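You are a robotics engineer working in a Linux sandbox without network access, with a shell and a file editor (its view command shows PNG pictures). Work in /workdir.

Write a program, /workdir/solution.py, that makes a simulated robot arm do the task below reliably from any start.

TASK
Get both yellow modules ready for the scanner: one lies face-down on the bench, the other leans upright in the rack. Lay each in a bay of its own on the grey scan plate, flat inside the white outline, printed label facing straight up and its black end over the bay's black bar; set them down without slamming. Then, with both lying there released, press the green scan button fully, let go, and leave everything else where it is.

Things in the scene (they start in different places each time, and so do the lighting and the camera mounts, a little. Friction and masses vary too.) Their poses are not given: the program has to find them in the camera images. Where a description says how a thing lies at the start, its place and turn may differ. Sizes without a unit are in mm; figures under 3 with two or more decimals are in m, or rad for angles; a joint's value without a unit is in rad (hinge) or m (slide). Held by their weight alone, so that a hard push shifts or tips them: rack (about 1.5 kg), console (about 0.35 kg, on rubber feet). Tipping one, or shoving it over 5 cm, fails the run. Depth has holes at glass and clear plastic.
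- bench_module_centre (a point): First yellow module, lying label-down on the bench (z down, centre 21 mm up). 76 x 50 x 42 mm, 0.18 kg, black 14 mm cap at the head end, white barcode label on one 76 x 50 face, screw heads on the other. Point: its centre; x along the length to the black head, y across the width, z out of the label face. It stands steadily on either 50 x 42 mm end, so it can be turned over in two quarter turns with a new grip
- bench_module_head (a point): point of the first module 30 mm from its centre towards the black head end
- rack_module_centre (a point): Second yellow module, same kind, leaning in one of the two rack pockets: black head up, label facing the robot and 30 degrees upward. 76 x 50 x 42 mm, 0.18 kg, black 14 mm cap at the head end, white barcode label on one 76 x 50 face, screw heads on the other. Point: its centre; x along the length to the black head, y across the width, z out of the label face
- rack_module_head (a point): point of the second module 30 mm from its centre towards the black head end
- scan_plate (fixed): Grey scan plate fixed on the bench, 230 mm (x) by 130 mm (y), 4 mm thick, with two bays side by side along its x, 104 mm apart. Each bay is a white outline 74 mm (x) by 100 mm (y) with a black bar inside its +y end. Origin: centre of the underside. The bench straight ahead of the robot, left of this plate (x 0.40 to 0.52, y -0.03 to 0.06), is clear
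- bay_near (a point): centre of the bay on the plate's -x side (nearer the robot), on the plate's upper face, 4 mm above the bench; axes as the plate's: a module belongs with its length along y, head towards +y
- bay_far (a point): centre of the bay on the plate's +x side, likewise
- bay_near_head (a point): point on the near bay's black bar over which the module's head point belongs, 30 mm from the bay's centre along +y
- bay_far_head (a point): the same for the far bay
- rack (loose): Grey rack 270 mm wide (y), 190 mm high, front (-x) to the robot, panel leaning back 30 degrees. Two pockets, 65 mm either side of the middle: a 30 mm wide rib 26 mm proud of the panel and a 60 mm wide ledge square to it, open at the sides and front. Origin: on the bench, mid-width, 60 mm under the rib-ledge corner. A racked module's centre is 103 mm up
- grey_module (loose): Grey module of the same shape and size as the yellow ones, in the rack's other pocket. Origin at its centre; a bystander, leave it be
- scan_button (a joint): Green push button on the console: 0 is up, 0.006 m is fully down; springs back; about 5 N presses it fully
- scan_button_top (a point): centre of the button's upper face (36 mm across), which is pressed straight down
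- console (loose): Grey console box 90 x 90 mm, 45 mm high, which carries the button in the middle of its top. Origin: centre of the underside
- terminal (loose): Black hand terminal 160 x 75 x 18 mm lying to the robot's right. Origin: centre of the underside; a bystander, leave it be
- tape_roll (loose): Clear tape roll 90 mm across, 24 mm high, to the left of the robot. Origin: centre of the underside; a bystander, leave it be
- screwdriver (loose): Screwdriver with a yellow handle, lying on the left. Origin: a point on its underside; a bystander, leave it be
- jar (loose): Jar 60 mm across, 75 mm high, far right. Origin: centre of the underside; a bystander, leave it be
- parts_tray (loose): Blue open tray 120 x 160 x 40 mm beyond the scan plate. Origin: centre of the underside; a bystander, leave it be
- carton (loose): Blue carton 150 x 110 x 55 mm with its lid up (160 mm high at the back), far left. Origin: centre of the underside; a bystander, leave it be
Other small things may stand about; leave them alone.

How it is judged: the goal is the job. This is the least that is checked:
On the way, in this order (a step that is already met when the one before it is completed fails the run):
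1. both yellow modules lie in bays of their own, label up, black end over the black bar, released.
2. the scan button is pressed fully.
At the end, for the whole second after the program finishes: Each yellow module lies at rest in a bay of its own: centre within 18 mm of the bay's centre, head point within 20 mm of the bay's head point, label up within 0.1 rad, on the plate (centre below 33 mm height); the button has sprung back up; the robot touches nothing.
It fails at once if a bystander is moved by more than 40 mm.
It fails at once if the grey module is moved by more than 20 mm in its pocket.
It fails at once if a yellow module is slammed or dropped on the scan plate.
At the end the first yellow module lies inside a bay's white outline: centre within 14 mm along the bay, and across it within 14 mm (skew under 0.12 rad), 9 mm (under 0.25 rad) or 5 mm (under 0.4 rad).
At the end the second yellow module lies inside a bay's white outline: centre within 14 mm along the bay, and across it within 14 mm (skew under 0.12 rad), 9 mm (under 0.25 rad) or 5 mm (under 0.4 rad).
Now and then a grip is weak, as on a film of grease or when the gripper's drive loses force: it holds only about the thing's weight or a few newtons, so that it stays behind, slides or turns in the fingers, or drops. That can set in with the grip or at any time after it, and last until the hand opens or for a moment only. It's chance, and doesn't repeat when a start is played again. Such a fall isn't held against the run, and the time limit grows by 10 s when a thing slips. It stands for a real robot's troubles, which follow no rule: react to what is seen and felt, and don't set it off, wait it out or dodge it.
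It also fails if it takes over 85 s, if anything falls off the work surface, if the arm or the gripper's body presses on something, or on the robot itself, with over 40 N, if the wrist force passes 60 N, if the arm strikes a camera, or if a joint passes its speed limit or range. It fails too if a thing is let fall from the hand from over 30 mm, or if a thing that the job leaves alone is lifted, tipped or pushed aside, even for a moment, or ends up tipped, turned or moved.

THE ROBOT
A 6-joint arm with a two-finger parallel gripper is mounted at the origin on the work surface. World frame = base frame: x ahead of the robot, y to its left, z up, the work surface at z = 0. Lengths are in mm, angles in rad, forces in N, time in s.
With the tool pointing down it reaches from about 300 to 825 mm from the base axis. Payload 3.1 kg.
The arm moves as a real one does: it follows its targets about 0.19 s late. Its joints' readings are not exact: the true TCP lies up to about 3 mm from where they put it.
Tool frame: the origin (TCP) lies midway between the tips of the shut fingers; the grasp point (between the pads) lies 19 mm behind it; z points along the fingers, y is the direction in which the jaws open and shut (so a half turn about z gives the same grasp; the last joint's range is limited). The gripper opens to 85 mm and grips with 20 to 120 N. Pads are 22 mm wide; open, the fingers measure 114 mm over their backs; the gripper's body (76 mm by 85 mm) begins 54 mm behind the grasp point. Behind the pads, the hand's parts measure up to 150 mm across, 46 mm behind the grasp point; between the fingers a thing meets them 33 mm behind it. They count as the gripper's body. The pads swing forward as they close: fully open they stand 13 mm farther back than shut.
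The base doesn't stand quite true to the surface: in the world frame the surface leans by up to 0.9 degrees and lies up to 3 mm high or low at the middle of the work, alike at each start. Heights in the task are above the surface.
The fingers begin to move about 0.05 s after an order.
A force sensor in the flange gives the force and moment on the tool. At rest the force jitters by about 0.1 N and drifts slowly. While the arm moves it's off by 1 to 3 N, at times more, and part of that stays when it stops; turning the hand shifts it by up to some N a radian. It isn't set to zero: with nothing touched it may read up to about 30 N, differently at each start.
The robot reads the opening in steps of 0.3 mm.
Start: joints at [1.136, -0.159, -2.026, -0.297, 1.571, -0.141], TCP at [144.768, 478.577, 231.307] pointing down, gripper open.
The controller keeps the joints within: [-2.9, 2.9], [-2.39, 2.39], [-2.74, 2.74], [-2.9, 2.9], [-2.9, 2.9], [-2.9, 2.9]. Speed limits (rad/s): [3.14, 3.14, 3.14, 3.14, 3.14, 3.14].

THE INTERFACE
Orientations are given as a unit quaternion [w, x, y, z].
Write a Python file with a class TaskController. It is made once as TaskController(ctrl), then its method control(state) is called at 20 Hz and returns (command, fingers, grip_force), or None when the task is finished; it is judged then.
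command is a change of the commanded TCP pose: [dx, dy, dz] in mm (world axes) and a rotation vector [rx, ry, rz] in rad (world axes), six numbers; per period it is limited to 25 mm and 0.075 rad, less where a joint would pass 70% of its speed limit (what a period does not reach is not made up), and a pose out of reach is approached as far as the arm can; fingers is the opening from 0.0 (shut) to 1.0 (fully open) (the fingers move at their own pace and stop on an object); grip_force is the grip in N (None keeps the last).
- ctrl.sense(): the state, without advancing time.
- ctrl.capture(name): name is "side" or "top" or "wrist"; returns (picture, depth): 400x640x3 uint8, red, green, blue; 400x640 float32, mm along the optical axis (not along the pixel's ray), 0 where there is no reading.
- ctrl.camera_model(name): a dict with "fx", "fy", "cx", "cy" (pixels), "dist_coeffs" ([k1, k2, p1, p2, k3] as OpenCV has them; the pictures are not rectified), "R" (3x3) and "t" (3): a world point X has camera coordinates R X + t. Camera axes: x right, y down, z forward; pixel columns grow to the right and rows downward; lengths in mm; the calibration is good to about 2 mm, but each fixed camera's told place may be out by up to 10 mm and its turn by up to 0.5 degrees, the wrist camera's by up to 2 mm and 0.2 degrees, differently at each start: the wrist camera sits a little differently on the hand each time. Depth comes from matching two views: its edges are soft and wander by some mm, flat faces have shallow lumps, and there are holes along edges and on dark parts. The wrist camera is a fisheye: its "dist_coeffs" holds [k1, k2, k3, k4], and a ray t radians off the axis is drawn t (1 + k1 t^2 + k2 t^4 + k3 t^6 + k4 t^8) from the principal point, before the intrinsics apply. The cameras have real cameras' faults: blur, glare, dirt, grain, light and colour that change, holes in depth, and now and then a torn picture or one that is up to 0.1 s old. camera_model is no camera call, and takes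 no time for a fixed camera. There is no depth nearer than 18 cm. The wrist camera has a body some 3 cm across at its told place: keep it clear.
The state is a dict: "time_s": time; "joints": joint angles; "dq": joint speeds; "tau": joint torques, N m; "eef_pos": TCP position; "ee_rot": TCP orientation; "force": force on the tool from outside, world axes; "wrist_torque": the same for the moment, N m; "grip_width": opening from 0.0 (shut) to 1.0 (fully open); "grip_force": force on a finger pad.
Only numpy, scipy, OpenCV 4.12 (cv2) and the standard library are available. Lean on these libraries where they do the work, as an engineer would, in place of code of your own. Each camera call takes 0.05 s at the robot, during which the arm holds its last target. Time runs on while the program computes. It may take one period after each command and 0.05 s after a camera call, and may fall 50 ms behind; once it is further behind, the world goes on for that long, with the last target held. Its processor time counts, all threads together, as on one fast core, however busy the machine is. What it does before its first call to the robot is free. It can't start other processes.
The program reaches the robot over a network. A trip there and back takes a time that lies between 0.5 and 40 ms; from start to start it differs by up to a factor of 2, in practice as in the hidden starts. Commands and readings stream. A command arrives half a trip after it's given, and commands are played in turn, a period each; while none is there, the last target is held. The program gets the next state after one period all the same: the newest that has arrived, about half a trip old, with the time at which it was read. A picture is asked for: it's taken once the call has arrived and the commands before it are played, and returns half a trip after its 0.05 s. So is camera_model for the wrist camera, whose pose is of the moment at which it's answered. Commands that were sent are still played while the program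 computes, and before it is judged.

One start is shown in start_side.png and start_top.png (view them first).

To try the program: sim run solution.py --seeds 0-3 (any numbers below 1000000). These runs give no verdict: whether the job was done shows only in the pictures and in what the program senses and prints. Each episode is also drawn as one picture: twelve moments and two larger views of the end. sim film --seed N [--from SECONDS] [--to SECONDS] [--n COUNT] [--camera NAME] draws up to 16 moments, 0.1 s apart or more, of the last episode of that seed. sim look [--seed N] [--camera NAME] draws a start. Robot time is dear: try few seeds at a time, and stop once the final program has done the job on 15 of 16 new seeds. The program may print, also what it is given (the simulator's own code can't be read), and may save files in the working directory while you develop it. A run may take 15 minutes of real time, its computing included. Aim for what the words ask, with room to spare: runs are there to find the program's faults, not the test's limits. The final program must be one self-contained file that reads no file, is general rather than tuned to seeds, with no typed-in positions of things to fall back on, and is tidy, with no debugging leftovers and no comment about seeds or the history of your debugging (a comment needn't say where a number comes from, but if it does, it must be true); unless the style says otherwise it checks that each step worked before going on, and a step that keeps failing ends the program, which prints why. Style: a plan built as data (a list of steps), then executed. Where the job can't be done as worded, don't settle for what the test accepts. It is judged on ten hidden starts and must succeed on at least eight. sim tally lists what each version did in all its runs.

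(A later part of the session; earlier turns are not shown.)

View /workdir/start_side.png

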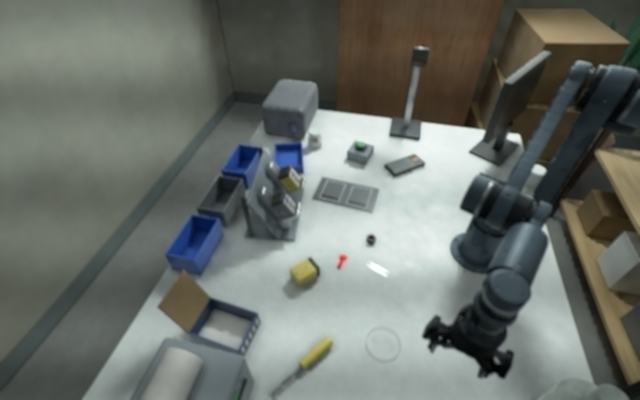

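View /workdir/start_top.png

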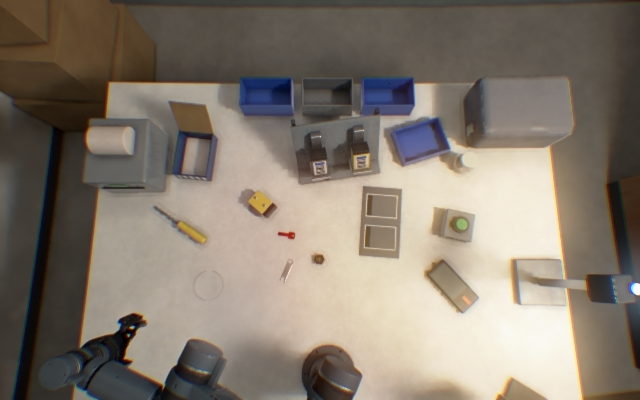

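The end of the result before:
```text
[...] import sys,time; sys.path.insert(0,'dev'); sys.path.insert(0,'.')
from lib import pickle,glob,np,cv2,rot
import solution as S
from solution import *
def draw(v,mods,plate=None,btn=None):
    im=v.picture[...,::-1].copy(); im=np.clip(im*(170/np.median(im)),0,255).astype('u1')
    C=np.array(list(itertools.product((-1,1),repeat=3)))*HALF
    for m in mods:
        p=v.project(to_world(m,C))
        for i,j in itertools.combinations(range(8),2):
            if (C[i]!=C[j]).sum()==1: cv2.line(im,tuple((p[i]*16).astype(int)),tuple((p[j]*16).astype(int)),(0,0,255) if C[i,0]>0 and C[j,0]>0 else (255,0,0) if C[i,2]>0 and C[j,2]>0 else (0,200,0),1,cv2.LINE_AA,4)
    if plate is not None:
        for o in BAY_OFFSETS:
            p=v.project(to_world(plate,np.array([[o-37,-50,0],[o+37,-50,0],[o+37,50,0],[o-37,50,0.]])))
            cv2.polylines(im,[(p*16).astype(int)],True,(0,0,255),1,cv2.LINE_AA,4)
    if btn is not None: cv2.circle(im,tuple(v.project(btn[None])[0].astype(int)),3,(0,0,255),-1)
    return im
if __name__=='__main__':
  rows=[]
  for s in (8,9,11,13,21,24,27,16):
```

```bash
cd /workdir; export OPENBLAS_NUM_THREADS=1; python3 dev/t11.py 336; cp m.png m4.png; python3 dev/t11.py 309 | head -30; cat > dev/t13.py <<'E'
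from t7 import *
from show import grid
ims=[]
for s in sys.argv[1:]:
    L,P,E=load(s); f=lambda v:np.clip(v.picture[...,::-1]*(150/np.median(v.picture)),0,255).astype('u1')
    ims+=[f(P[1]['v']),f(P[3]['v'])]
grid(ims,2,'m2.png')
E
python3 dev/t13.py 336 309 347
```

View /workdir/m4.png

View /workdir/m2.png

```text
[[ -0.214  -0.977   0.    463.989]
 [ -0.977   0.214  -0.     84.943]
 [  0.     -0.     -1.     18.401]
 [  0.      0.      0.      1.   ]]
   120 tilt 60 az -102 cam up      arm    7# 9 hand  -11(0, 57, -62)    
   140 tilt 40 az -102 cam up      arm   20# 8 hand  -12(0, 57, -62)    
   140 tilt 40 az -102 cam dn      arm   20# 8 hand  -12(0, -57, -62)   
   160 tilt 20 az -102 cam up      arm   26# 4 hand  -13(0, 47, -55)    
   160 tilt 20 az -102 cam dn      arm   26# 4 hand  -13(0, -47, -55)   
   180 tilt nan az -103 cam up     arm   26# 4 hand  -10(0, 47, -55)    
   180 tilt nan az -103 cam dn     arm   26# 4 hand  -10(0, -47, -55)   
  -160 tilt 20 az 78 cam dn        arm   26# 4 hand   -0(-4, 43, -15)   
  -160 tilt 20 az 78 cam up        arm   26# 4 hand   -0(4, -43, -15)   
  -140 tilt 40 az 78 cam dn        arm   14#13 hand   -5(0, 55, -100)   
  -140 tilt 40 az 78 cam up        arm   14#13 hand   -5(0, -55, -100)  
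  -120 tilt 60 az 78 cam dn        arm   -8#13 hand  -19(0, 15, -125)   
  -120 tilt 60 az 78 cam up        arm   -8#13 hand  -19(0, -15, -125)  
[[  0.3    -0.954   0.    491.055]
 [ -0.954  -0.3     0.    351.59 ]
 [ -0.     -0.     -1.     20.459]
 [  0.      0.      0.      1.   ]]
   120 tilt 60 az -73 cam up       arm   26# 4 hand   -2(0, 57, -62)    
   140 tilt 40 az -73 cam up       arm   26# 4 hand    4(0, 57, -62)    
   140 tilt 40 az -73 cam dn       arm   26# 4 hand    4(0, -57, -62)   
   160 tilt 20 az -73 cam up       arm   26# 4 hand    4(0, 47, -55)    
   160 tilt 20 az -73 cam dn       arm   26# 4 hand    4(0, -47, -55)   
   180 tilt 0 az -73 cam up        arm   26# 4 hand    6(0, 47, -55)    
   180 tilt 0 az -73 cam dn        arm   26# 4 hand    6(0, -47, -55)   
  -160 tilt 20 az 107 cam dn       arm   26# 4 hand    1(0, 47, -55)    
  -160 tilt 20 az 107 cam up       arm   26# 4 hand    1(0, -47, -55)   
  -140 tilt 40 az 107 cam dn       arm   26# 4 hand   -2(0, 47, -55)    
  -140 tilt 40 az 107 cam up       arm   26# 4 hand   -2(0, -47, -55)   
  -120 tilt 60 az 107 cam dn       arm   26# 4 hand    1(68, 8, -140)   
  -120 tilt 60 az 107 cam up       arm   26# 4 hand    4(-28, 0, -83)   
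/workdir/dev/t3.py:11: RuntimeWarning: invalid value encountered in arccos
  d=-t[:3,2]; return f"tilt {np.degrees(np.arccos(d[2])):.0f} az {np.degrees(np.arctan2(d[1],d[0])):.0f} cam {'up' if t[2,0]>0 else 'dn'}"
```

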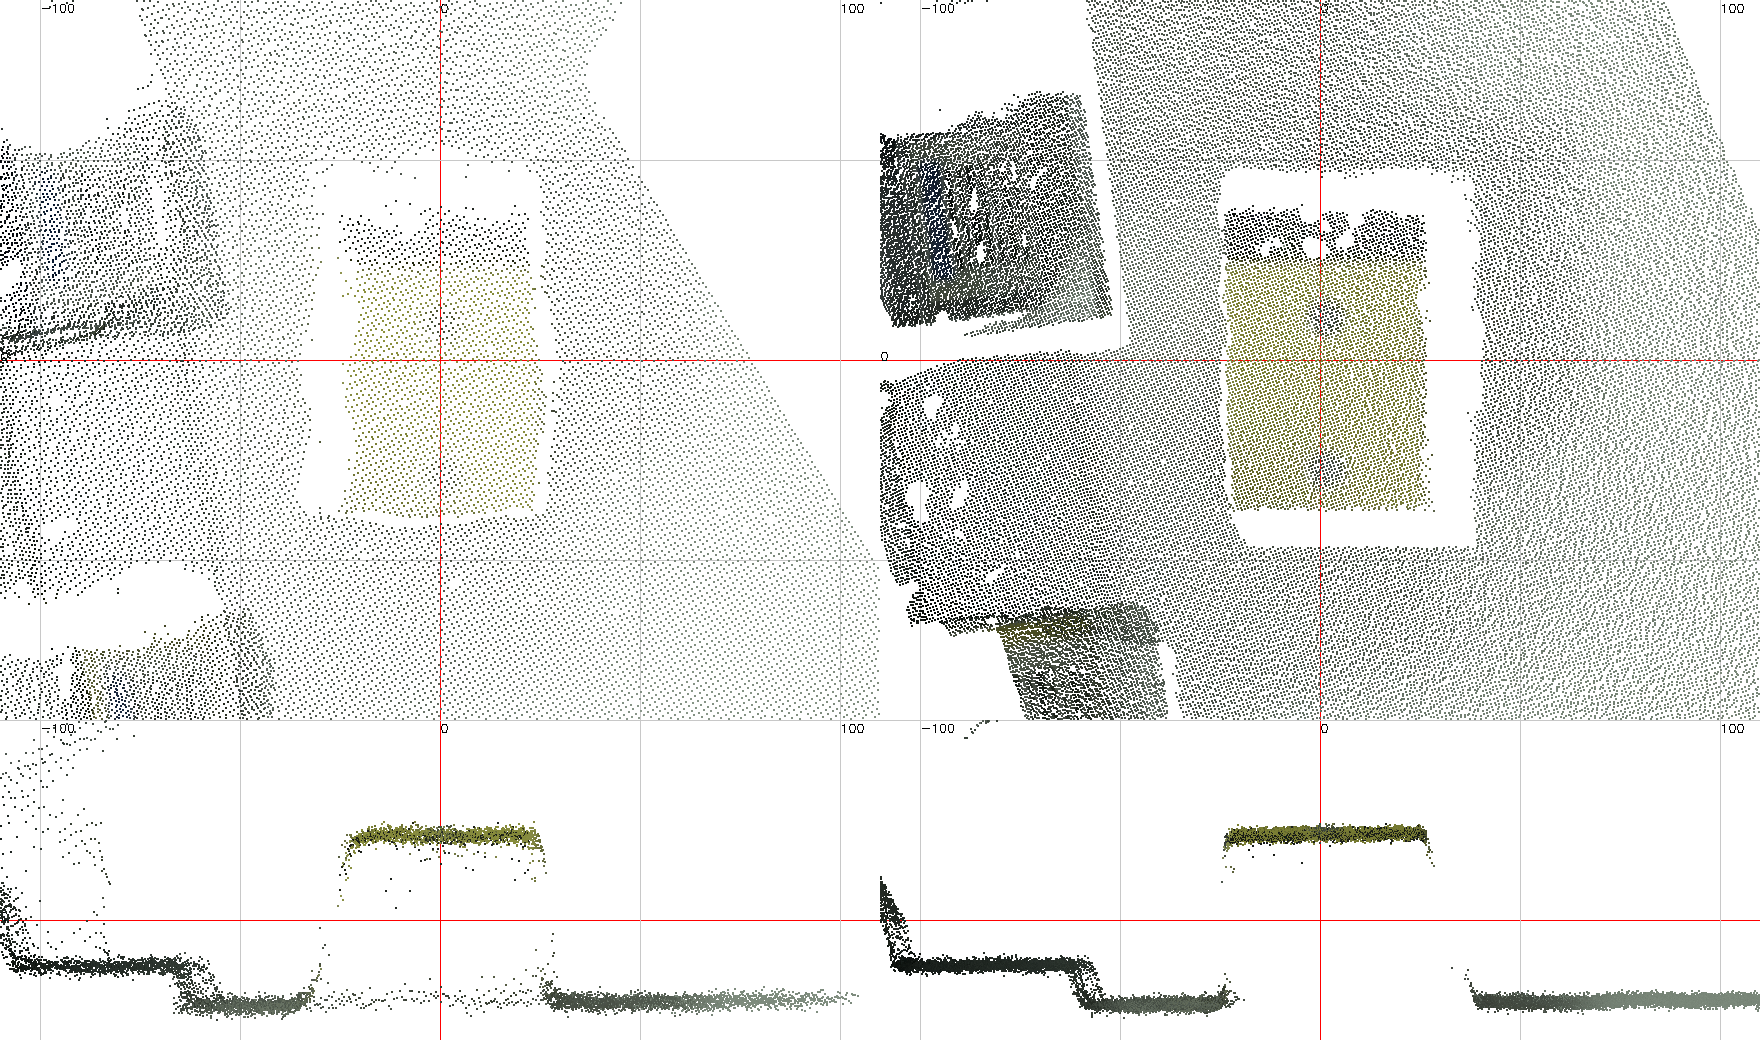

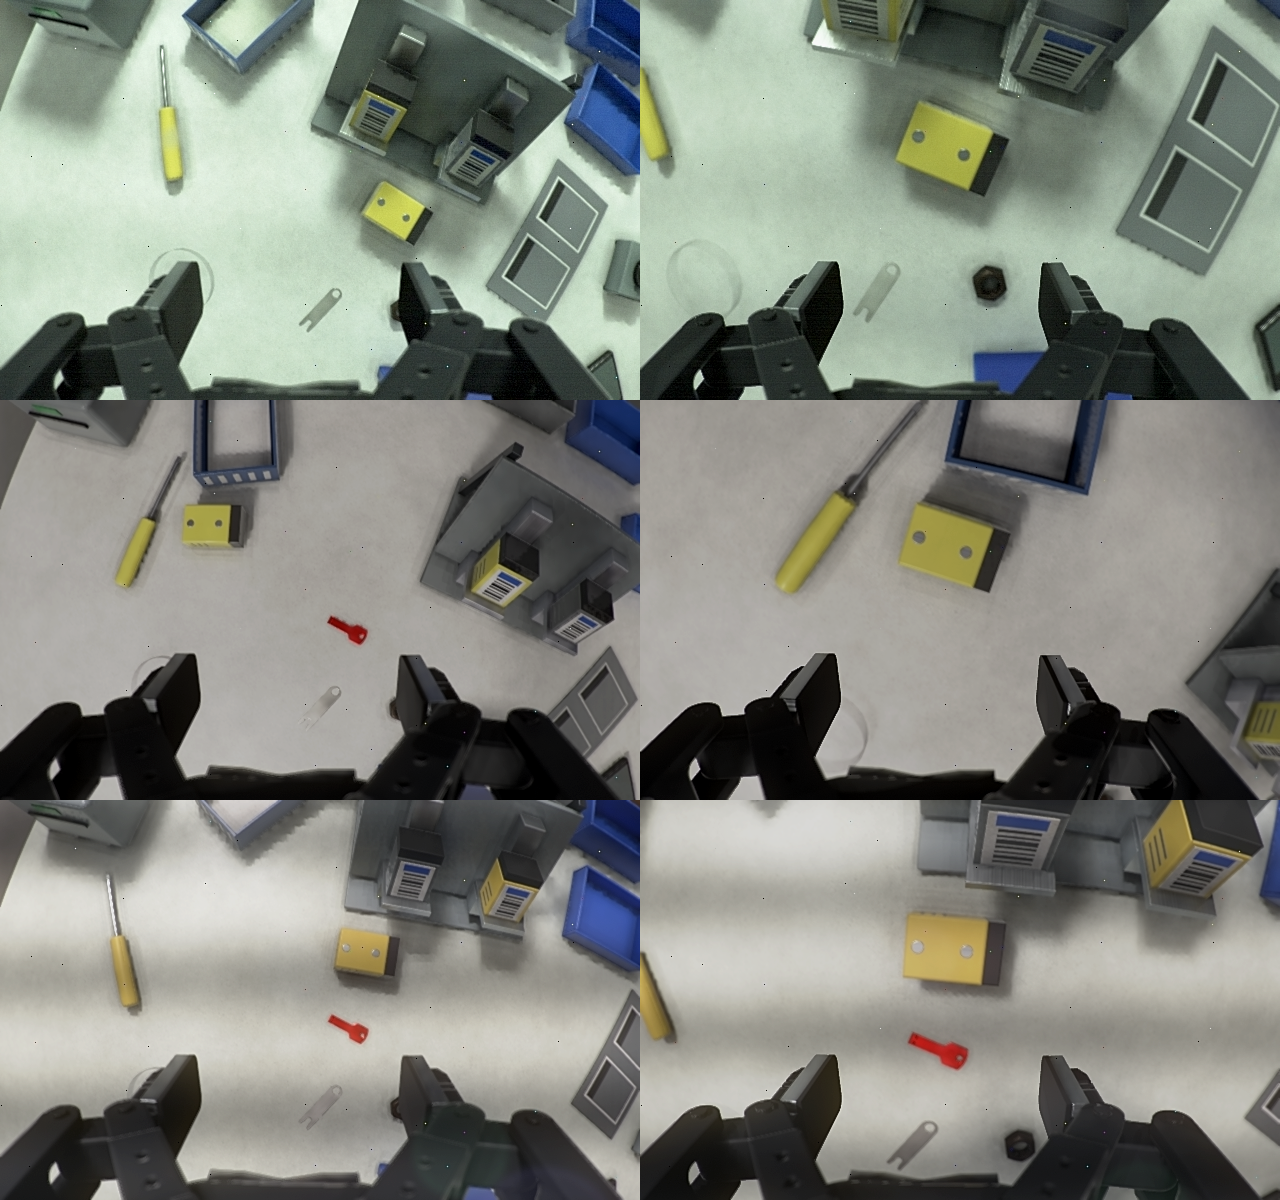

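```bash
cd /workdir; export OPENBLAS_NUM_THREADS=1; cat > dev/t14.py <<'E'
from t7 import *
from show import bench
for s in '8 16 21 24 27 100 101 102 103 104 105 106 107'.split():
    L,P,E=load(s); out=[]
    for p in P:
        if p['step']!='release' or p['name']!='wrist': continue
        m=p['mods'][p['active']]; f=sorted(find_modules(p['v'],bench(p),p['mods'],m[:3,3]),key=lambda f:f[0])
        if not f: continue
        h=np.linalg.inv(p['tool'])@f[0][1]; d=(np.linalg.inv(m)@f[0][1])[:3,3]
        out.append(f"y{h[1,3]:+.1f} skew{np.degrees(h[1,0]):+.1f} along{d[0]:+.1f}")
    print(s,' | '.join(out))
E
python3 dev/t14.py; python3 - <<'E'
import pickle,numpy as np
L,P,E=pickle.load(open('data/r100.pkl','rb'))
print([ (round(l[0]['time_s'],2),round(l[0]['grip_width']*85,1)) for l in L[:12]])
E
```

```text
8 y-0.5 skew+0.3 along-0.9 | y+2.8 skew+0.1 along+1.5 | y+0.3 skew+0.4 along-1.5
16 y+1.6 skew-0.0 along+0.7 | y+0.1 skew+0.1 along-0.1 | y+2.8 skew-0.4 along+1.4 | y+1.8 skew+0.1 along-0.9 | y-1.2 skew-0.5 along-0.3
21 y+1.1 skew-0.6 along+0.8 | y+1.2 skew-0.1 along-0.3 | y-2.4 skew+1.3 along+0.4
24 y-1.2 skew-0.4 along-3.5 | y-0.6 skew+0.1 along+0.6 | y+102.1 skew-0.7 along-2.7
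27 y+0.3 skew+0.3 along+0.3 | y+3.1 skew-0.6 along+0.7 | y+2.6 skew+0.1 along+1.2 | y+1.9 skew+0.6 along-1.6
100 y+1.1 skew+0.4 along-0.2 | y+1.7 skew-0.1 along-0.8 | y-3.5 skew+0.0 along-1.4
101 y+1.9 skew+0.0 along-0.2 | y+2.3 skew-0.1 along-0.7 | y-3.4 skew+0.2 along+0.1
102 y-0.3 skew-0.0 along+0.4 | y+1.9 skew+0.1 along+1.0 | y-0.3 skew-0.3 along-0.2
103 y+1.9 skew+0.5 along+1.5 | y+2.4 skew+0.1 along+0.8 | y-0.5 skew-0.5 along-2.9
104 y+0.8 skew+2.3 along-0.2 | y+0.4 skew-0.1 along+0.4 | y-4.1 skew+0.0 along-1.2 | y-4.0 skew-0.3 along-0.4
105 y+1.6 skew+0.3 along-0.5 | y+2.4 skew+0.1 along+1.3 | y+2.8 skew-0.1 along+0.5
106 y+2.0 skew-0.3 along+1.1 | y-4.5 skew-0.1 along+5.3 | y-103.3 skew-1.1 along-1.3
107 y+1.3 skew+0.1 along+0.6 | y+0.1 skew-0.0 along-0.0 | y+1.4 skew+0.1 along+0.6 | y-103.9 skew-0.1 along-1.1
[(0.12, 85.1), (0.26, 85.1), (0.31, 84.5), (0.36, 78.3), (0.41, 72.7), (0.46, 72.1), (0.51, 72.1), (0.56, 72.1), (0.61, 72.1), (0.66, 72.1), (0.71, 72.1), (0.76, 72.1)]
```

```bash
cd /workdir; export OPENBLAS_NUM_THREADS=1; cat > dev/t15.py <<'E'
from t7 import *
from show import bench
import inspect,solution
src=inspect.getsource(fit_held_module).replace("return moved(best.x * (1, 1, 1, 0)) if best.fun < 0.6 else None, evidence","return best.x")
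exec(src)
for s in '8 16 21 24 27 100 101 102 103 104 105 106 107'.split():
    L,P,E=load(s); out=[]
    for p in P:
        if p['name']!='wrist': continue
        if p['hold'] is not None:
            x=fit_held_module(p['v'],p['tool'],p['hold']); out.append(f"{x[3]:+.1f}" if x[0] is not None else '?')
        if p['step'] not in('release','aim'): continue
        m=p['mods'][p['active']]; f=sorted(find_modules(p['v'],bench(p),p['mods'],m[:3,3]),key=lambda f:f[0])
        if not f: continue
        h=np.linalg.inv(p['tool'])@f[0][1]
        if p['step']=='release': out.append(f"R{h[1,3]:+.1f} (ywld {p['tool'][0,1]:+.1f}) |")
    print(s,' '.join(out))
E
python3 dev/t15.py
```

```text
8 -0.9 -1.5 -0.7 R-0.5 (ywld +1.0) | -0.9 -0.7 -1.1 +0.1 R+2.8 (ywld +1.0) | -0.5 -0.1 -1.0 -0.7 -0.7 +0.4 R+0.3 (ywld +1.0) |
16 -0.8 -0.3 -0.5 R+1.6 (ywld +0.9) | -1.1 -1.3 -0.4 R+0.1 (ywld +1.0) | -0.9 -0.6 -0.4 R+2.8 (ywld +0.4) | -0.6 -0.8 -0.1 R+1.8 (ywld +1.0) | -0.4 -0.7 -0.8 R-1.2 (ywld +1.0) |
21 -0.9 -0.7 -0.1 R+1.1 (ywld +0.9) | -0.7 +0.1 +0.3 R+1.2 (ywld +0.8) | -0.3 -0.6 -1.0 R-2.4 (ywld -0.9) |
24 -2.1 -1.8 -1.5 -2.2 R-1.2 (ywld +1.0) | -1.7 -1.6 -1.8 -1.9 -1.5 R-0.6 (ywld +1.0) | -1.9 -2.1 -2.4 R+102.1 (ywld +1.0) |
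27 +1.4 +1.6 R+0.3 (ywld +0.0) | +0.9 +1.1 +0.2 R+3.1 (ywld +1.0) | +1.0 +0.9 +1.4 R+2.6 (ywld +1.0) | +0.8 +0.4 +1.0 R+1.9 (ywld +1.0) |
100 -0.8 -1.0 -0.5 R+1.1 (ywld +1.0) | +0.2 -0.6 +0.3 R+1.7 (ywld +1.0) | -1.1 -0.2 -0.8 R-3.5 (ywld -1.0) |
101 -0.1 +0.5 +0.1 R+1.9 (ywld +1.0) | +0.5 -0.4 +0.4 R+2.3 (ywld +1.0) | -0.2 -0.1 -0.3 R-3.4 (ywld -1.0) |
102 -0.8 -1.4 -1.9 R-0.3 (ywld +1.0) | -0.5 -0.3 -0.2 R+1.9 (ywld +0.8) | -0.1 -1.4 -0.7 R-0.3 (ywld +1.0) |
103 +0.3 +1.2 +0.7 R+1.9 (ywld +1.0) | +0.4 +0.3 +0.9 R+2.4 (ywld +1.0) | +0.6 +0.5 +0.1 R-0.5 (ywld +1.0) |
104 -1.4 -1.2 -0.4 R+0.8 (ywld +1.0) | -0.4 +0.0 -0.4 -0.9 -1.0 R+0.4 (ywld +1.0) | -1.1 -1.2 R-4.1 (ywld -0.9) | -1.2 -1.0 -1.3 R-4.0 (ywld -1.0) |
105 +1.3 +0.9 +1.4 R+1.6 (ywld +1.0) | +1.7 +2.6 +1.8 R+2.4 (ywld +0.7) | +1.4 +1.6 +1.6 +1.9 R+2.8 (ywld +1.0) |
106 -0.2 -0.4 +0.3 R+2.0 (ywld +1.0) | -0.2 -0.5 -0.6 R-4.5 (ywld -1.0) | -0.2 -0.0 -0.4 R-103.3 (ywld +1.0) |
107 -0.1 -0.2 -0.4 +0.7 R+1.3 (ywld +1.0) | +0.2 -0.4 +0.5 R+0.1 (ywld +1.0) | +0.2 -0.2 +0.6 R+1.4 (ywld +1.0) | +0.5 +0.2 -0.3 R-103.9 (ywld +1.0) |
```

```bash
cd /workdir; export OPENBLAS_NUM_THREADS=1; PYTHONPATH=dev:$PYTHONPATH python3 - <<'EOF'
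from ed import *
rep("FULL_OPENING, OPENING = 85.0, 72.0\n",
    "FULL_OPENING, USUAL_OPENING = 85.0, 72.0\nLEAST_PLAY, GOOD_PLAY = 6.0, 11.0  # between a module and each open finger\n")
between("def hand_spheres():","LOAD = ",'''def hand_spheres():
    """Spheres that cover the hand at USUAL_OPENING and, last, its camera.

    Each row holds x, y, z, the radius, and the share of a finger's sideways travel that the sphere makes.
    """
    quarter = [(4.5, 43, -15, 8, 1), (4.5, 43, -27, 8, 1), (4.5, 43, -39, 8, 1),  # pad
               (0, 47, -55, 15, 1), (0, 57, -62, 12, 1), (0, 57, -80, 12, 0.6), (0, 55, -100, 15, 0.1),  # links
               (9, 32, -68, 11, 0.5), (28, 0, -83, 10, 0), (26, 25, -83, 10, 0),  # palm
               (18, 22, -95, 21, 0), (0, 15, -125, 40, 0)]
    spheres = {(a * x, b * y, z, r, b * share) for x, y, z, r, share in quarter for a in (-1, 1) for b in (-1, 1)}
    return np.array(sorted(spheres) + [(68, 8, -140, 30, 0)], float)


HAND = hand_spheres()
HAND_RADII, ON_FINGERS = HAND[:, 3], HAND[:, 4] != 0
HAND_TRAVEL = np.c_[np.zeros(len(HAND)), HAND[:, 4] / 2, -np.abs(HAND[:, 4]) / 4]  # per mm of opening
''')
rep('''def tool_pose(coords):''','''def hand_points(tools, openings):
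    """Centres of the hand's spheres in the world."""
    return to_world(tools, HAND[:, :3] + np.multiply.outer(openings - USUAL_OPENING, HAND_TRAVEL))


def tool_pose(coords):''')
rep("def clearance(self, tools, modules, hold=None):","def clearance(self, tools, openings, modules, hold=None):")
rep("[arm, to_world(tools, HAND[:, :3])], [ARM_RADII, HAND[:, 3]]","[arm, hand_points(tools, openings)], [ARM_RADII, HAND_RADII]")
rep('''    def path(self, start, end, modules, hold=None):''','''    def opening_at(self, tool, width, modules):
        """How far to open the hand round a thing of this width, so that the fingers have room inside and out."""
        def room(play):
            tools = np.array([backed_off(tool, distance) for distance in (0, 25, 50)])
            fingers = hand_points(tools, width + 2 * play)[:, ON_FINGERS]
            return min(play, self.sphere_clearance(fingers, HAND_RADII[ON_FINGERS], modules).min() + play / 4)

        return min(width + 2 * max(np.linspace(GOOD_PLAY, LEAST_PLAY, 6), key=room), FULL_OPENING)

    def path(self, start, end, opening, modules, hold=None):''')
rep("self.clearance(np.array([start, end]), modules, hold)","self.clearance(np.array([start, end]), opening, modules, hold)")
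rep("gaps = self.clearance(tools, modules, hold)","gaps = self.clearance(tools, opening, modules, hold)")
rep('''    """Tool poses in the module frame: across its width or its thickness, from all round."""
    grips, costs = [], []
    for axis, angle, side in itertools.product((1, 2), np.radians(np.arange(0, 360, 5)), (-1, 1)):
        jaw = np.eye(3)[axis]
        toward_hand = turn(angle * jaw)[:, 0]
''','''    """Tool poses in the module frame, from all round each of its axes, and their costs in seconds."""
    axis_costs = (8, 0, 1)  # end to end it only just fits between the fingers
    grips, costs = [], []
    for axis, angle, side in itertools.product(range(3), np.radians(np.arange(0, 360, 5)), (-1, 1)):
        jaw = np.eye(3)[axis]
        toward_hand = turn(angle * jaw)[:, axis - 1]
''')
rep("(1 if axis == 2 else 0))","axis_costs[axis])")
rep('''def gripped_width(hold):
    return 2 * np.abs(hold[1, :3]) @ HALF


''','')
rep('''def gap_cost(gaps):''','''def gripped_width(hold):
    """A module's size between the fingers, given its pose in the tool frame."""
    return 2 * np.abs(hold[..., 1, :3]) @ HALF


def gap_cost(gaps):''')
rep('''    for distance in (0, STANDOFF / 2, STANDOFF):
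        live = gaps >= LEAST_CLEARANCE
        gaps[live] = np.minimum(gaps[live], obstacles.clearance(backed_off(tools[live], distance), others))
''','''    openings = np.minimum(gripped_width(np.linalg.inv(grips)) + 2 * LEAST_PLAY, FULL_OPENING)
    for distance in (0, STANDOFF / 2, STANDOFF):
        live = np.nonzero(gaps >= LEAST_CLEARANCE)
        clearance = obstacles.clearance(backed_off(tools[live], distance), openings[live[1]], others)
        gaps[live] = np.minimum(gaps[live], clearance)
''')
rep("        self.opening = OPENING\n","        self.opening = USUAL_OPENING\n")
rep('''    def open(self):
        yield from self.move_fingers([*(self.width + np.array([1.0, 2.0, 3.5])), OPENING])''',
'''    def open(self, opening):
        """Open the fingers, slowly at first."""
        yield from self.move_fingers([*np.minimum(self.width + np.array([1.0, 2.0, 3.5]), opening), opening])''')
rep('''        self.hold = None  # its pose in the tool frame while it is gripped
''','''        self.opening = USUAL_OPENING  # how far there is room to open the hand round it
        self.hold = None  # its pose in the tool frame while it is gripped
''')
rep('''        if self.hold is None:
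            tools = self.obstacles.path(self.robot.target, tool, self.modules)
            yield from self.robot.follow(tools)
        else:
            tools = self.obstacles.path(self.robot.target, tool, self.others, self.hold)
''','''        if self.hold is None:
            tools = self.obstacles.path(self.robot.target, tool, self.opening, self.modules)
            yield from self.robot.follow(tools)
        else:
            tools = self.obstacles.path(self.robot.target, tool, self.robot.width, self.others, self.hold)
''')
rep("self.obstacles.clearance(tools, self.modules))","self.obstacles.clearance(tools, FULL_OPENING, self.modules))")
rep('''        if not options:
''','''        if not options:
            self.active = waiting[0]
''')
between("    def aim(self, grip):","    def pick_up(self",'''    def aim(self, grip):
        expected = self.module
        self.opening = self.obstacles.opening_at(expected @ grip, gripped_width(np.linalg.inv(grip)), self.others)
        self.robot.opening = self.opening
        yield from self.travel(backed_off(expected @ grip, STANDOFF))
        if not self.observe():
            raise StepFailed("it is not to be seen")
        distance, angle = difference(self.module, expected)
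        tools = np.array([backed_off(self.module @ grip, gap) for gap in (0, STANDOFF / 2)])
        if distance > 15 or angle > 0.2 or self.obstacles.clearance(tools, self.opening, self.others).min() < 0:
            raise Replan("a module does not lie as was thought")

    def reach(self, grip):
        """Bring the open fingers round the module; slowly if they have little play."""
        play = (self.opening - gripped_width(np.linalg.inv(grip))) / 2
        speed = APPROACH if play > (LEAST_PLAY + GOOD_PLAY) / 2 else LOWER
        tools = [self.robot.target, backed_off(self.module @ grip, 60), self.module @ grip]
        yield from self.robot.follow(trajectory([tool_coords(tool) for tool in tools], speed), force_limit=10)

''')
rep('''gripping again")
            yield from self.robot.open()''','''gripping again")
            yield from self.robot.open(self.opening)''')
rep("self.obstacles.clearance(tool[None], self.others)[0] < 0","self.obstacles.clearance(tool[None], self.robot.width + 2 * LEAST_PLAY, self.others)[0] < 0")
rep('''        self.hold = None
        yield from self.robot.open()
''','''        self.hold = None
        self.opening = self.obstacles.opening_at(self.robot.target, self.robot.width, self.others)
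        yield from self.robot.open(self.opening)
''')
rep('''            yield from self.robot.open()
            yield from self.rise()''','''            yield from self.robot.open(self.opening)
            yield from self.rise()''')
save()
EOF
grep -n "OPENING\|HAND" solution.py
python3 - <<'E'
s=open('dev/t3.py').read()
s=s.replace("p1=o.path(j.robot.target,backed_off(a,STANDOFF),j.modules); p2=o.path(raised(a,HOVER),raised(b,HOVER),j.others,np.linalg.inv(tr.grip))",
"w=gripped_width(np.linalg.inv(tr.grip)); op=np.array([o.opening_at(x,w,j.others) for x in(a,b)]); p1=o.path(j.robot.target,backed_off(a,STANDOFF),op[0],j.modules); p2=o.path(raised(a,HOVER),raised(b,HOVER),w,j.others,np.linalg.inv(tr.grip))")
s=s.replace("o.clearance(np.array([a,b]),j.others).round(),","o.clearance(np.array([a,b]),op,j.others).round(),'W',round(w),op.round(),").replace("np.arccos(d[2])","np.arccos(min(d[2],1))")
open('dev/t3.py','w').write(s)
s=open('dev/t7.py').read()
s=s.replace("o.path(j.robot.target,backed_off(a,STANDOFF),j.modules); o.path(raised(a,HOVER),raised(b,HOVER),j.others,np.linalg.inv(tr.grip))",
"w=gripped_width(np.linalg.inv(tr.grip)); o.path(j.robot.target,backed_off(a,STANDOFF),o.opening_at(a,w,j.others),j.modules); o.path(raised(a,HOVER),raised(b,HOVER),w,j.others,np.linalg.inv(tr.grip))")
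s=s.replace("j.obstacles.heights[c].max()>12","j.obstacles.field[3][c].min()<1")
open('dev/t7.py','w').write(s)
s=open('dev/hooks.py').read()
s=s.replace("self.obstacles.clearance(np.array([a,b]),self.others).round(),","self.obstacles.clearance(np.array([a,b]),op,self.others).round(),'W',round(w),op.round(),").replace("a=self.module@t.grip;b=t.target@t.grip\n","a=self.module@t.grip;b=t.target@t.grip; w=gripped_width(np.linalg.inv(t.grip)); op=np.array([self.obstacles.opening_at(x,w,self.others) for x in(a,b)])\n").replace("(G[:,2]<51)","(G[:,2]<77)")
open('dev/hooks.py','w').write(s)
E
python3 dev/t12.py | cut -c1-190
```

```text
30:FULL_OPENING, USUAL_OPENING = 85.0, 72.0
163:    """Spheres that cover the hand at USUAL_OPENING and, last, its camera.
175:HAND = hand_spheres()
176:HAND_RADII, ON_FINGERS = HAND[:, 3], HAND[:, 4] != 0
177:HAND_TRAVEL = np.c_[np.zeros(len(HAND)), HAND[:, 4] / 2, -np.abs(HAND[:, 4]) / 4]  # per mm of opening
183:    return to_world(tools, HAND[:, :3] + np.multiply.outer(openings - USUAL_OPENING, HAND_TRAVEL))
710:        centres, radii = [arm, hand_points(tools, openings)], [ARM_RADII, HAND_RADII]
722:            return min(play, self.sphere_clearance(fingers, HAND_RADII[ON_FINGERS], modules).min() + play / 4)
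724:        return min(width + 2 * max(np.linspace(GOOD_PLAY, LEAST_PLAY, 6), key=room), FULL_OPENING)
759:        camera = to_world(grip, HAND[-1:, :3])[0]
796:    openings = np.minimum(gripped_width(np.linalg.inv(grips)) + 2 * LEAST_PLAY, FULL_OPENING)
917:        self.opening = USUAL_OPENING
926:        return self.state["grip_width"] * FULL_OPENING
942:        return np.r_[shift, rotation] * share, self.opening / FULL_OPENING, GRIP_FORCE
1060:        self.opening = USUAL_OPENING  # how far there is room to open the hand round it
1186:        costs = (gap_cost(self.obstacles.clearance(tools, FULL_OPENING, self.modules)) + tools[:, 2, 3] / 100
2007
  m1 [584.  69.  99.] -> [ 577. -178.   22.] x=[-0.1  1.   0. ] cost 4.8 | tilt 24 az 177 cam up | tilt 35 az 96 cam dn | gaps [23. 19.] W 50 [72. 72.] T 1.5 2.2 zmax 409 150 cpu 0.39 0.02
  m0 [547. 352.  20.] -> [428.  32.  36.] x=[-0. -0. -1.] cost 27.4 | tilt 35 az 86 cam up | tilt 55 az 75 cam dn | gaps [ 4. 17.] W 50 [62. 72.] T 3.4 3.2 zmax 150 150 cpu 0.15 0.03
  m0 [428.  32.  36.] -> [ 473. -190.   22.] x=[-0.1  1.   0. ] cost 5.4 | tilt 45 az -105 cam up | tilt 45 az -84 cam dn | gaps [26. 19.] W 50 [72. 72.] T 1.85 2.65 zmax 105 69 cpu 0.01 0.0
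309
  m1 [552. -13. 100.] -> [ 362. -267.   22.] x=[0.5 0.9 0. ] cost 5.7 | tilt 23 az 178 cam up | tilt 35 az 59 cam dn | gaps [24. 12.] W 50 [72. 72.] T 1.35 1.9 zmax 409 150 cpu 0.31 0.01
  m0 [491. 352.  20.] -> [428.  32.  36.] x=[0. 0. 1.] cost 22.8 | tilt 40 az -73 cam up | tilt 50 az 75 cam dn | gaps [ 5. 18.] W 50 [66. 72.] T 1.85 1.75 zmax 110 69 cpu 0.14 0.01
  m0 [428.  32.  36.] -> [ 451. -321.   22.] x=[0.5 0.9 0. ] cost 5.1 | tilt 55 az -105 cam dn | tilt 35 az 59 cam up | gaps [15. 22.] W 50 [72. 72.] T 3.2 1.95 zmax 98 110 cpu 0.00 0.01
329
  m0 [494. 319.  23.] -> [494. 319.  40.] x=[-0.  0. -1.] cost 21.9 | tilt 45 az 91 cam dn | tilt 45 az -74 cam up | gaps [12. 20.] W 50 [72. 72.] T 2.25 1.7 zmax 409 73 cpu 0.27 0.01
  m0 [494. 319.  40.] -> [ 456. -318.   22.] x=[-0.  1.  0.] cost 5.6 | tilt 45 az 106 cam dn | tilt 45 az -89 cam up | gaps [26. 23.] W 50 [72. 72.] T 1.7 2.1 zmax 109 73 cpu 0.01 0.01
  FAIL there is no clear way to take a module to a bay
330
  m1 [646.  53. 102.] -> [ 475. -143.   24.] x=[-0.1  1.   0. ] cost 7.1 | tilt 38 az -169 cam up | tilt 20 az 94 cam dn | gaps [ 8. 15.] W 50 [72. 72.] T 1.55 2.1 zmax 409 150 cpu 0.27 0.01
  m0 [482. 292.  22.] -> [428.  32.  38.] x=[0. 0. 1.] cost 19.6 | tilt 35 az -65 cam up | tilt 55 az 90 cam dn | gaps [18. 22.] W 50 [72. 72.] T 1.35 1.75 zmax 110 70 cpu 0.21 0.01
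  m0 [428.  32.  38.] -> [ 579. -137.   24.] x=[-0.1  1.   0. ] cost 4.9 | tilt 45 az -90 cam dn | tilt 45 az 94 cam up | gaps [21. 17.] W 50 [72. 72.] T 3.2 1.9 zmax 107 110 cpu 0.00 0.01
316
  m1 [632. 243. 105.] -> [ 472. -164.   25.] x=[-0.1  1.   0. ] cost 6.2 | tilt 42 az -173 cam up | tilt 15 az 98 cam dn | gaps [15. 20.] W 50 [72. 72.] T 1.85 2.15 zmax 409 150 cpu 0.25 0.0
  m0 [518. 144.  22.] -> [492.  32.  39.] x=[0. 0. 1.] cost 22.3 | tilt 55 az -85 cam up | tilt 35 az 75 cam dn | gaps [ 6. 26.] W 50 [68. 72.] T 1.45 1.7 zmax 114 74 cpu 0.19 0.01
  m0 [492.  32.  39.] -> [ 575. -150.   25.] x=[-0.1  1.   0. ] cost 5.6 | tilt 60 az -105 cam up | tilt 30 az 98 cam dn | gaps [26. 19.] W 50 [72. 72.] T 1.75 1.7 zmax 120 71 cpu 0.01 0.01
336
  m1 [574. 159. 101.] -> [ 453. -163.   22.] x=[0.2 1.  0. ] cost 4.7 | tilt 29 az 174 cam up | tilt 30 az 76 cam dn | gaps [19. 21.] W 50 [72. 72.] T 1.7 2.05 zmax 409 150 cpu 0.85 0.02
  m0 [464.  85.  18.] -> [ 553. -189.   22.] x=[-0.9 -0.5  0. ] cost 36.3 | tilt 20 az 78 cam dn | tilt 20 az 31 cam dn | gaps [ 5. 22.] W 50 [62. 72.] T 1.1 1.9 zmax 105 150 cpu 0.54 0.02
  m0 [ 553. -189.   22.] -> [428.  32.  36.] x=[ 0.  0. -1.] cost 19.4 | tilt 35 az 31 cam dn | tilt 55 az -90 cam up | gaps [23. 17.] W 50 [72. 72.] T 0.75 2.15 zmax 108 110 cpu 0.13 0.01
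  m0 [428.  32.  36.] -> [ 553. -189.   22.] x=[0.2 1.  0. ] cost 5.2 | tilt 45 az 90 cam dn | tilt 45 az -104 cam up | gaps [15. 19.] W 50 [72. 72.] T 1.8 2.1 zmax 105 150 cpu 0.00 0.01
344
  m1 [468. 172.  20.] -> [428.  -2.  36.] x=[0. 0. 1.] cost 20.9 | tilt 35 az -114 cam up | tilt 55 az 90 cam dn | gaps [18. 26.] W 50 [72. 72.] T 1.75 1.75 zmax 409 69 cpu 0.27 0.01
  m1 [428.  -2.  36.] -> [ 523. -186.   22.] x=[-0.1  1.   0. ] cost 4.9 | tilt 45 az -90 cam dn | tilt 45 az 96 cam up | gaps [26. 23.] W 50 [72. 72.] T 3.2 1.7 zmax 105 70 cpu 0.01 0.01
  FAIL there is no clear way to take a module to a bay
347
  m0 [524. 150.  22.] -> [492.  32.  39.] x=[ 0.  0. -1.] cost 24.5 | tilt 55 az 100 cam dn | tilt 35 az -90 cam up | gaps [ 6. 26.] W 50 [66. 72.] T 2.15 1.75 zmax 409 75 cpu 0.19 0.01
  m0 [492.  32.  39.] -> [ 466. -331.   25.] x=[0.3 1.  0. ] cost 5.4 | tilt 45 az 90 cam dn | tilt 45 az -106 cam up | gaps [22. 14.] W 50 [72. 72.] T 1.55 1.8 zmax 121 73 cpu 0.01 0.01
  FAIL there is no clear way to take a module to a bay
335
  m1 [629. -40.  99.] -> [ 500. -257.   21.] x=[0.2 1.  0. ] cost 8.2 | tilt 30 az 174 cam up | tilt 30 az 79 cam dn | gaps [ 9. 16.] W 50 [72. 72.] T 1.4 2.2 zmax 409 150 cpu 0.36 0.02
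  m0 [545. 166.  18.] -> [492.  -2.  36.] x=[ 0.  0. -1.] cost 22.1 | tilt 35 az 61 cam dn | tilt 55 az -105 cam up | gaps [16. 21.] W 50 [72. 72.] T 1.65 1.8 zmax 102 75 cpu 0.15 0.01
  m0 [492.  -2.  36.] -> [ 398. -237.   21.] x=[0.2 1.  0. ] cost 6.2 | tilt 45 az 75 cam dn | tilt 45 az -101 cam up | gaps [22. 14.] W 50 [72. 72.] T 1.8 1.7 zmax 105 69 cpu 0.01 0.01
8
  m1 [ 585. -109.  100.] -> [ 531. -293.   23.] x=[-0.  1.  0.] cost 11.1 | tilt 28 az 170 cam up | tilt 30 az 91 cam dn | gaps [8. 6.] W 50 [72. 72.] T 1.25 2.35 zmax 409 150 cpu 0.42 0.02
  m0 [442. 162.  19.] -> [442. 162.  36.] x=[-0.  0. -1.] cost 20.9 | tilt 45 az 96 cam dn | tilt 45 az -84 cam up | gaps [17. 26.] W 50 [72. 72.] T 1.75 1.7 zmax 110 69 cpu 0.20 0.01
  m0 [442. 162.  36.] -> [ 427. -295.   23.] x=[-0.  1.  0.] cost 5.6 | tilt 45 az 96 cam dn | tilt 45 az -89 cam up | gaps [26. 19.] W 50 [72. 72.] T 1.7 1.8 zmax 105 69 cpu 0.01 0.01
16
  m1 [569. -40. 100.] -> [ 465. -283.   22.] x=[0.4 0.9 0. ] cost 19.8 | tilt 27 az 175 cam up | tilt 30 az 69 cam dn | gaps [ 8. 17.] W 50 [72. 72.] T 1.35 2.15 zmax 409 150 cpu 1.14 0.02
  m1 [ 465. -283.   22.] -> [ 465. -283.   22.] x=[0.1 1.  0. ] cost 0.7 | tilt 15 az 69 cam dn | tilt 15 az 84 cam dn | gaps [22. 23.] W 50 [72. 72.] T 0.7 0.7 zmax 111 49 cpu 0.63 0.01
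  m0 [455.  77.  19.] -> [ 361. -273.   22.] x=[-0.8 -0.6  0. ] cost 33.8 | tilt 5 az -115 cam up | tilt 5 az -141 cam up | gaps [16. 23.] W 50 [72. 72.] T 1.3 1.4 zmax 111 49 cpu 0.63 0.01
  m0 [ 361. -273.   22.] -> [428.  -2.  36.] x=[ 0.  0. -1.] cost 19.8 | tilt 40 az 39 cam dn | tilt 50 az -105 cam up | gaps [14. 26.] W 50 [72. 72.] T 1.1 1.75 zmax 114 69 cpu 0.18 0.01
  m0 [428.  -2.  36.] -> [ 361. -273.   22.] x=[0.1 1.  0. ] cost 5.5 | tilt 45 az 75 cam dn | tilt 45 az -96 cam up | gaps [23. 19.] W 50 [72. 72.] T 1.75 1.7 zmax 105 70 cpu 0.01 0.01
21
  m1 [531. -62. 101.] -> [ 448. -316.   22.] x=[0.4 0.9 0. ] cost 5.5 | tilt 25 az 172 cam up | tilt 35 az 64 cam dn | gaps [15. 15.] W 50 [72. 72.] T 1.25 2.0 zmax 409 150 cpu 0.26 0.01
  m0 [525. 304.  20.] -> [525. 304.  37.] x=[ 0. -0. -1.] cost 23.1 | tilt 35 az 89 cam dn | tilt 55 az 149 cam up | gaps [ 8. 19.] W 50 [72. 72.] T 2.3 2.35 zmax 150 69 cpu 0.18 0.02
  m0 [525. 304.  37.] -> [ 354. -271.   22.] x=[0.4 0.9 0. ] cost 6.2 | tilt 40 az -31 cam dn | tilt 50 az -116 cam up | gaps [17. 18.] W 50 [72. 72.] T 1.8 2.75 zmax 113 150 cpu 0.01 0.02
24
  m1 [640.  80. 103.] -> [617. -96.  26.] x=[-0.2  1.   0. ] cost 3.8 | tilt 32 az 175 cam up | tilt 25 az 100 cam dn | gaps [23. 21.] W 50 [72. 72.] T 1.6 2.3 zmax 409 150 cpu 0.26 0.01
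  m0 [528. 185.  22.] -> [492.  32.  39.] x=[ 0.  0. -1.] cost 19.9 | tilt 50 az 97 cam dn | tilt 40 az -90 cam up | gaps [11. 26.] W 50 [72. 72.] T 1.55 1.7 zmax 109 73 cpu 0.19 0.01
  m0 [492.  32.  39.] -> [ 515. -114.   26.] x=[-0.2  1.   0. ] cost 4.7 | tilt 45 az 90 cam dn | tilt 45 az -80 cam up | gaps [26. 19.] W 50 [72. 72.] T 1.6 1.7 zmax 115 73 cpu 0.01 0.01
27
  m1 [659. 193. 101.] -> [ 506. -258.   21.] x=[0.3 1.  0. ] cost 4.2 | tilt 32 az -174 cam up | tilt 25 az 75 cam dn | gaps [22. 21.] W 50 [72. 72.] T 1.8 2.15 zmax 409 150 cpu 0.27 0.02
  m0 [556. 244.  19.] -> [492.  -2.  35.] x=[ 0.  0. -1.] cost 20.7 | tilt 45 az 95 cam dn | tilt 45 az -90 cam up | gaps [18. 26.] W 50 [72. 72.] T 1.8 1.8 zmax 104 75 cpu 0.19 0.01
  m0 [492.  -2.  35.] -> [ 406. -230.   21.] x=[0.3 1.  0. ] cost 5.1 | tilt 45 az 90 cam dn | tilt 45 az -105 cam up | gaps [26. 19.] W 50 [72. 72.] T 1.7 1.75 zmax 104 68 cpu 0.01 0.00
100
  m1 [ 661. -110.   99.] -> [ 523. -119.   21.] x=[-0.  1.  0.] cost 3.2 | tilt 34 az 176 cam up | tilt 25 az 90 cam dn | gaps [23. 16.] W 50 [72. 72.] T 1.35 2.2 zmax 409 150 cpu 0.37 0.01
  m0 [499. 166.  18.] -> [492.  -2.  35.] x=[0. 0. 1.] cost 19.1 | tilt 45 az -79 cam up | tilt 45 az 75 cam dn | gaps [18. 26.] W 50 [72. 72.] T 1.45 1.75 zmax 105 68 cpu 0.26 0.01
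  m0 [492.  -2.  35.] -> [ 419. -120.   21.] x=[-0.  1.  0.] cost 4.8 | tilt 45 az -105 cam dn | tilt 45 az 90 cam up | gaps [21. 19.] W 50 [72. 72.] T 3.15 1.75 zmax 104 75 cpu 0.01 0.01
101
  m1 [646. 120. 104.] -> [ 671. -157.   24.] x=[0. 1. 0.] cost 4.0 | tilt 33 az -173 cam up | tilt 25 az 88 cam dn | gaps [19. 21.] W 50 [72. 72.] T 1.65 2.1 zmax 409 150 cpu 0.32 0.02
  m0 [361. 334.  24.] -> [492.  32.  38.] x=[0. 0. 1.] cost 19.2 | tilt 45 az -57 cam up | tilt 45 az 90 cam dn | gaps [19. 26.] W 50 [72. 72.] T 1.7 1.75 zmax 107 72 cpu 0.25 0.01
  m0 [492.  32.  38.] -> [ 567. -153.   24.] x=[0. 1. 0.] cost 4.6 | tilt 45 az -90 cam dn | tilt 45 az 88 cam up | gaps [26. 19.] W 50 [72. 72.] T 3.15 1.7 zmax 108 72 cpu 0.01 0.01
102
  m1 [401. 318.  17.] -> [460.  15.  32.] x=[0. 0. 1.] cost 21.1 | tilt 45 az -72 cam up | tilt 45 az 90 cam dn | gaps [16. 26.] W 50 [72. 72.] T 2.05 1.7 zmax 409 66 cpu 0.26 0.01
  m1 [460.  15.  32.] -> [ 569. -179.   18.] x=[-0.1  1.   0. ] cost 5.5 | tilt 60 az -90 cam dn | tilt 30 az 97 cam up | gaps [16. 18.] W 50 [72. 72.] T 3.2 1.7 zmax 101 64 cpu 0.22 0.01
  FAIL there is no clear way to take a module to a bay
103
  m0 [635. 154. 102.] -> [ 585. -164.   22.] x=[-0.2  1.   0. ] cost 4.0 | tilt 32 az -173 cam up | tilt 25 az 103 cam dn | gaps [22. 21.] W 50 [72. 72.] T 1.7 2.2 zmax 409 150 cpu 0.29 0.02
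  m1 [342. 402.  22.] -> [492.  32.  37.] x=[ 0.  0. -1.] cost 21.8 | tilt 45 az 78 cam dn | tilt 45 az -90 cam up | gaps [19. 26.] W 50 [72. 72.] T 2.05 1.75 zmax 106 70 cpu 0.20 0.01
  m1 [492.  32.  37.] -> [ 483. -188.   22.] x=[-0.2  1.   0. ] cost 5.0 | tilt 45 az 90 cam dn | tilt 45 az -77 cam up | gaps [26. 19.] W 50 [72. 72.] T 1.7 1.7 zmax 106 70 cpu 0.01 0.01
```

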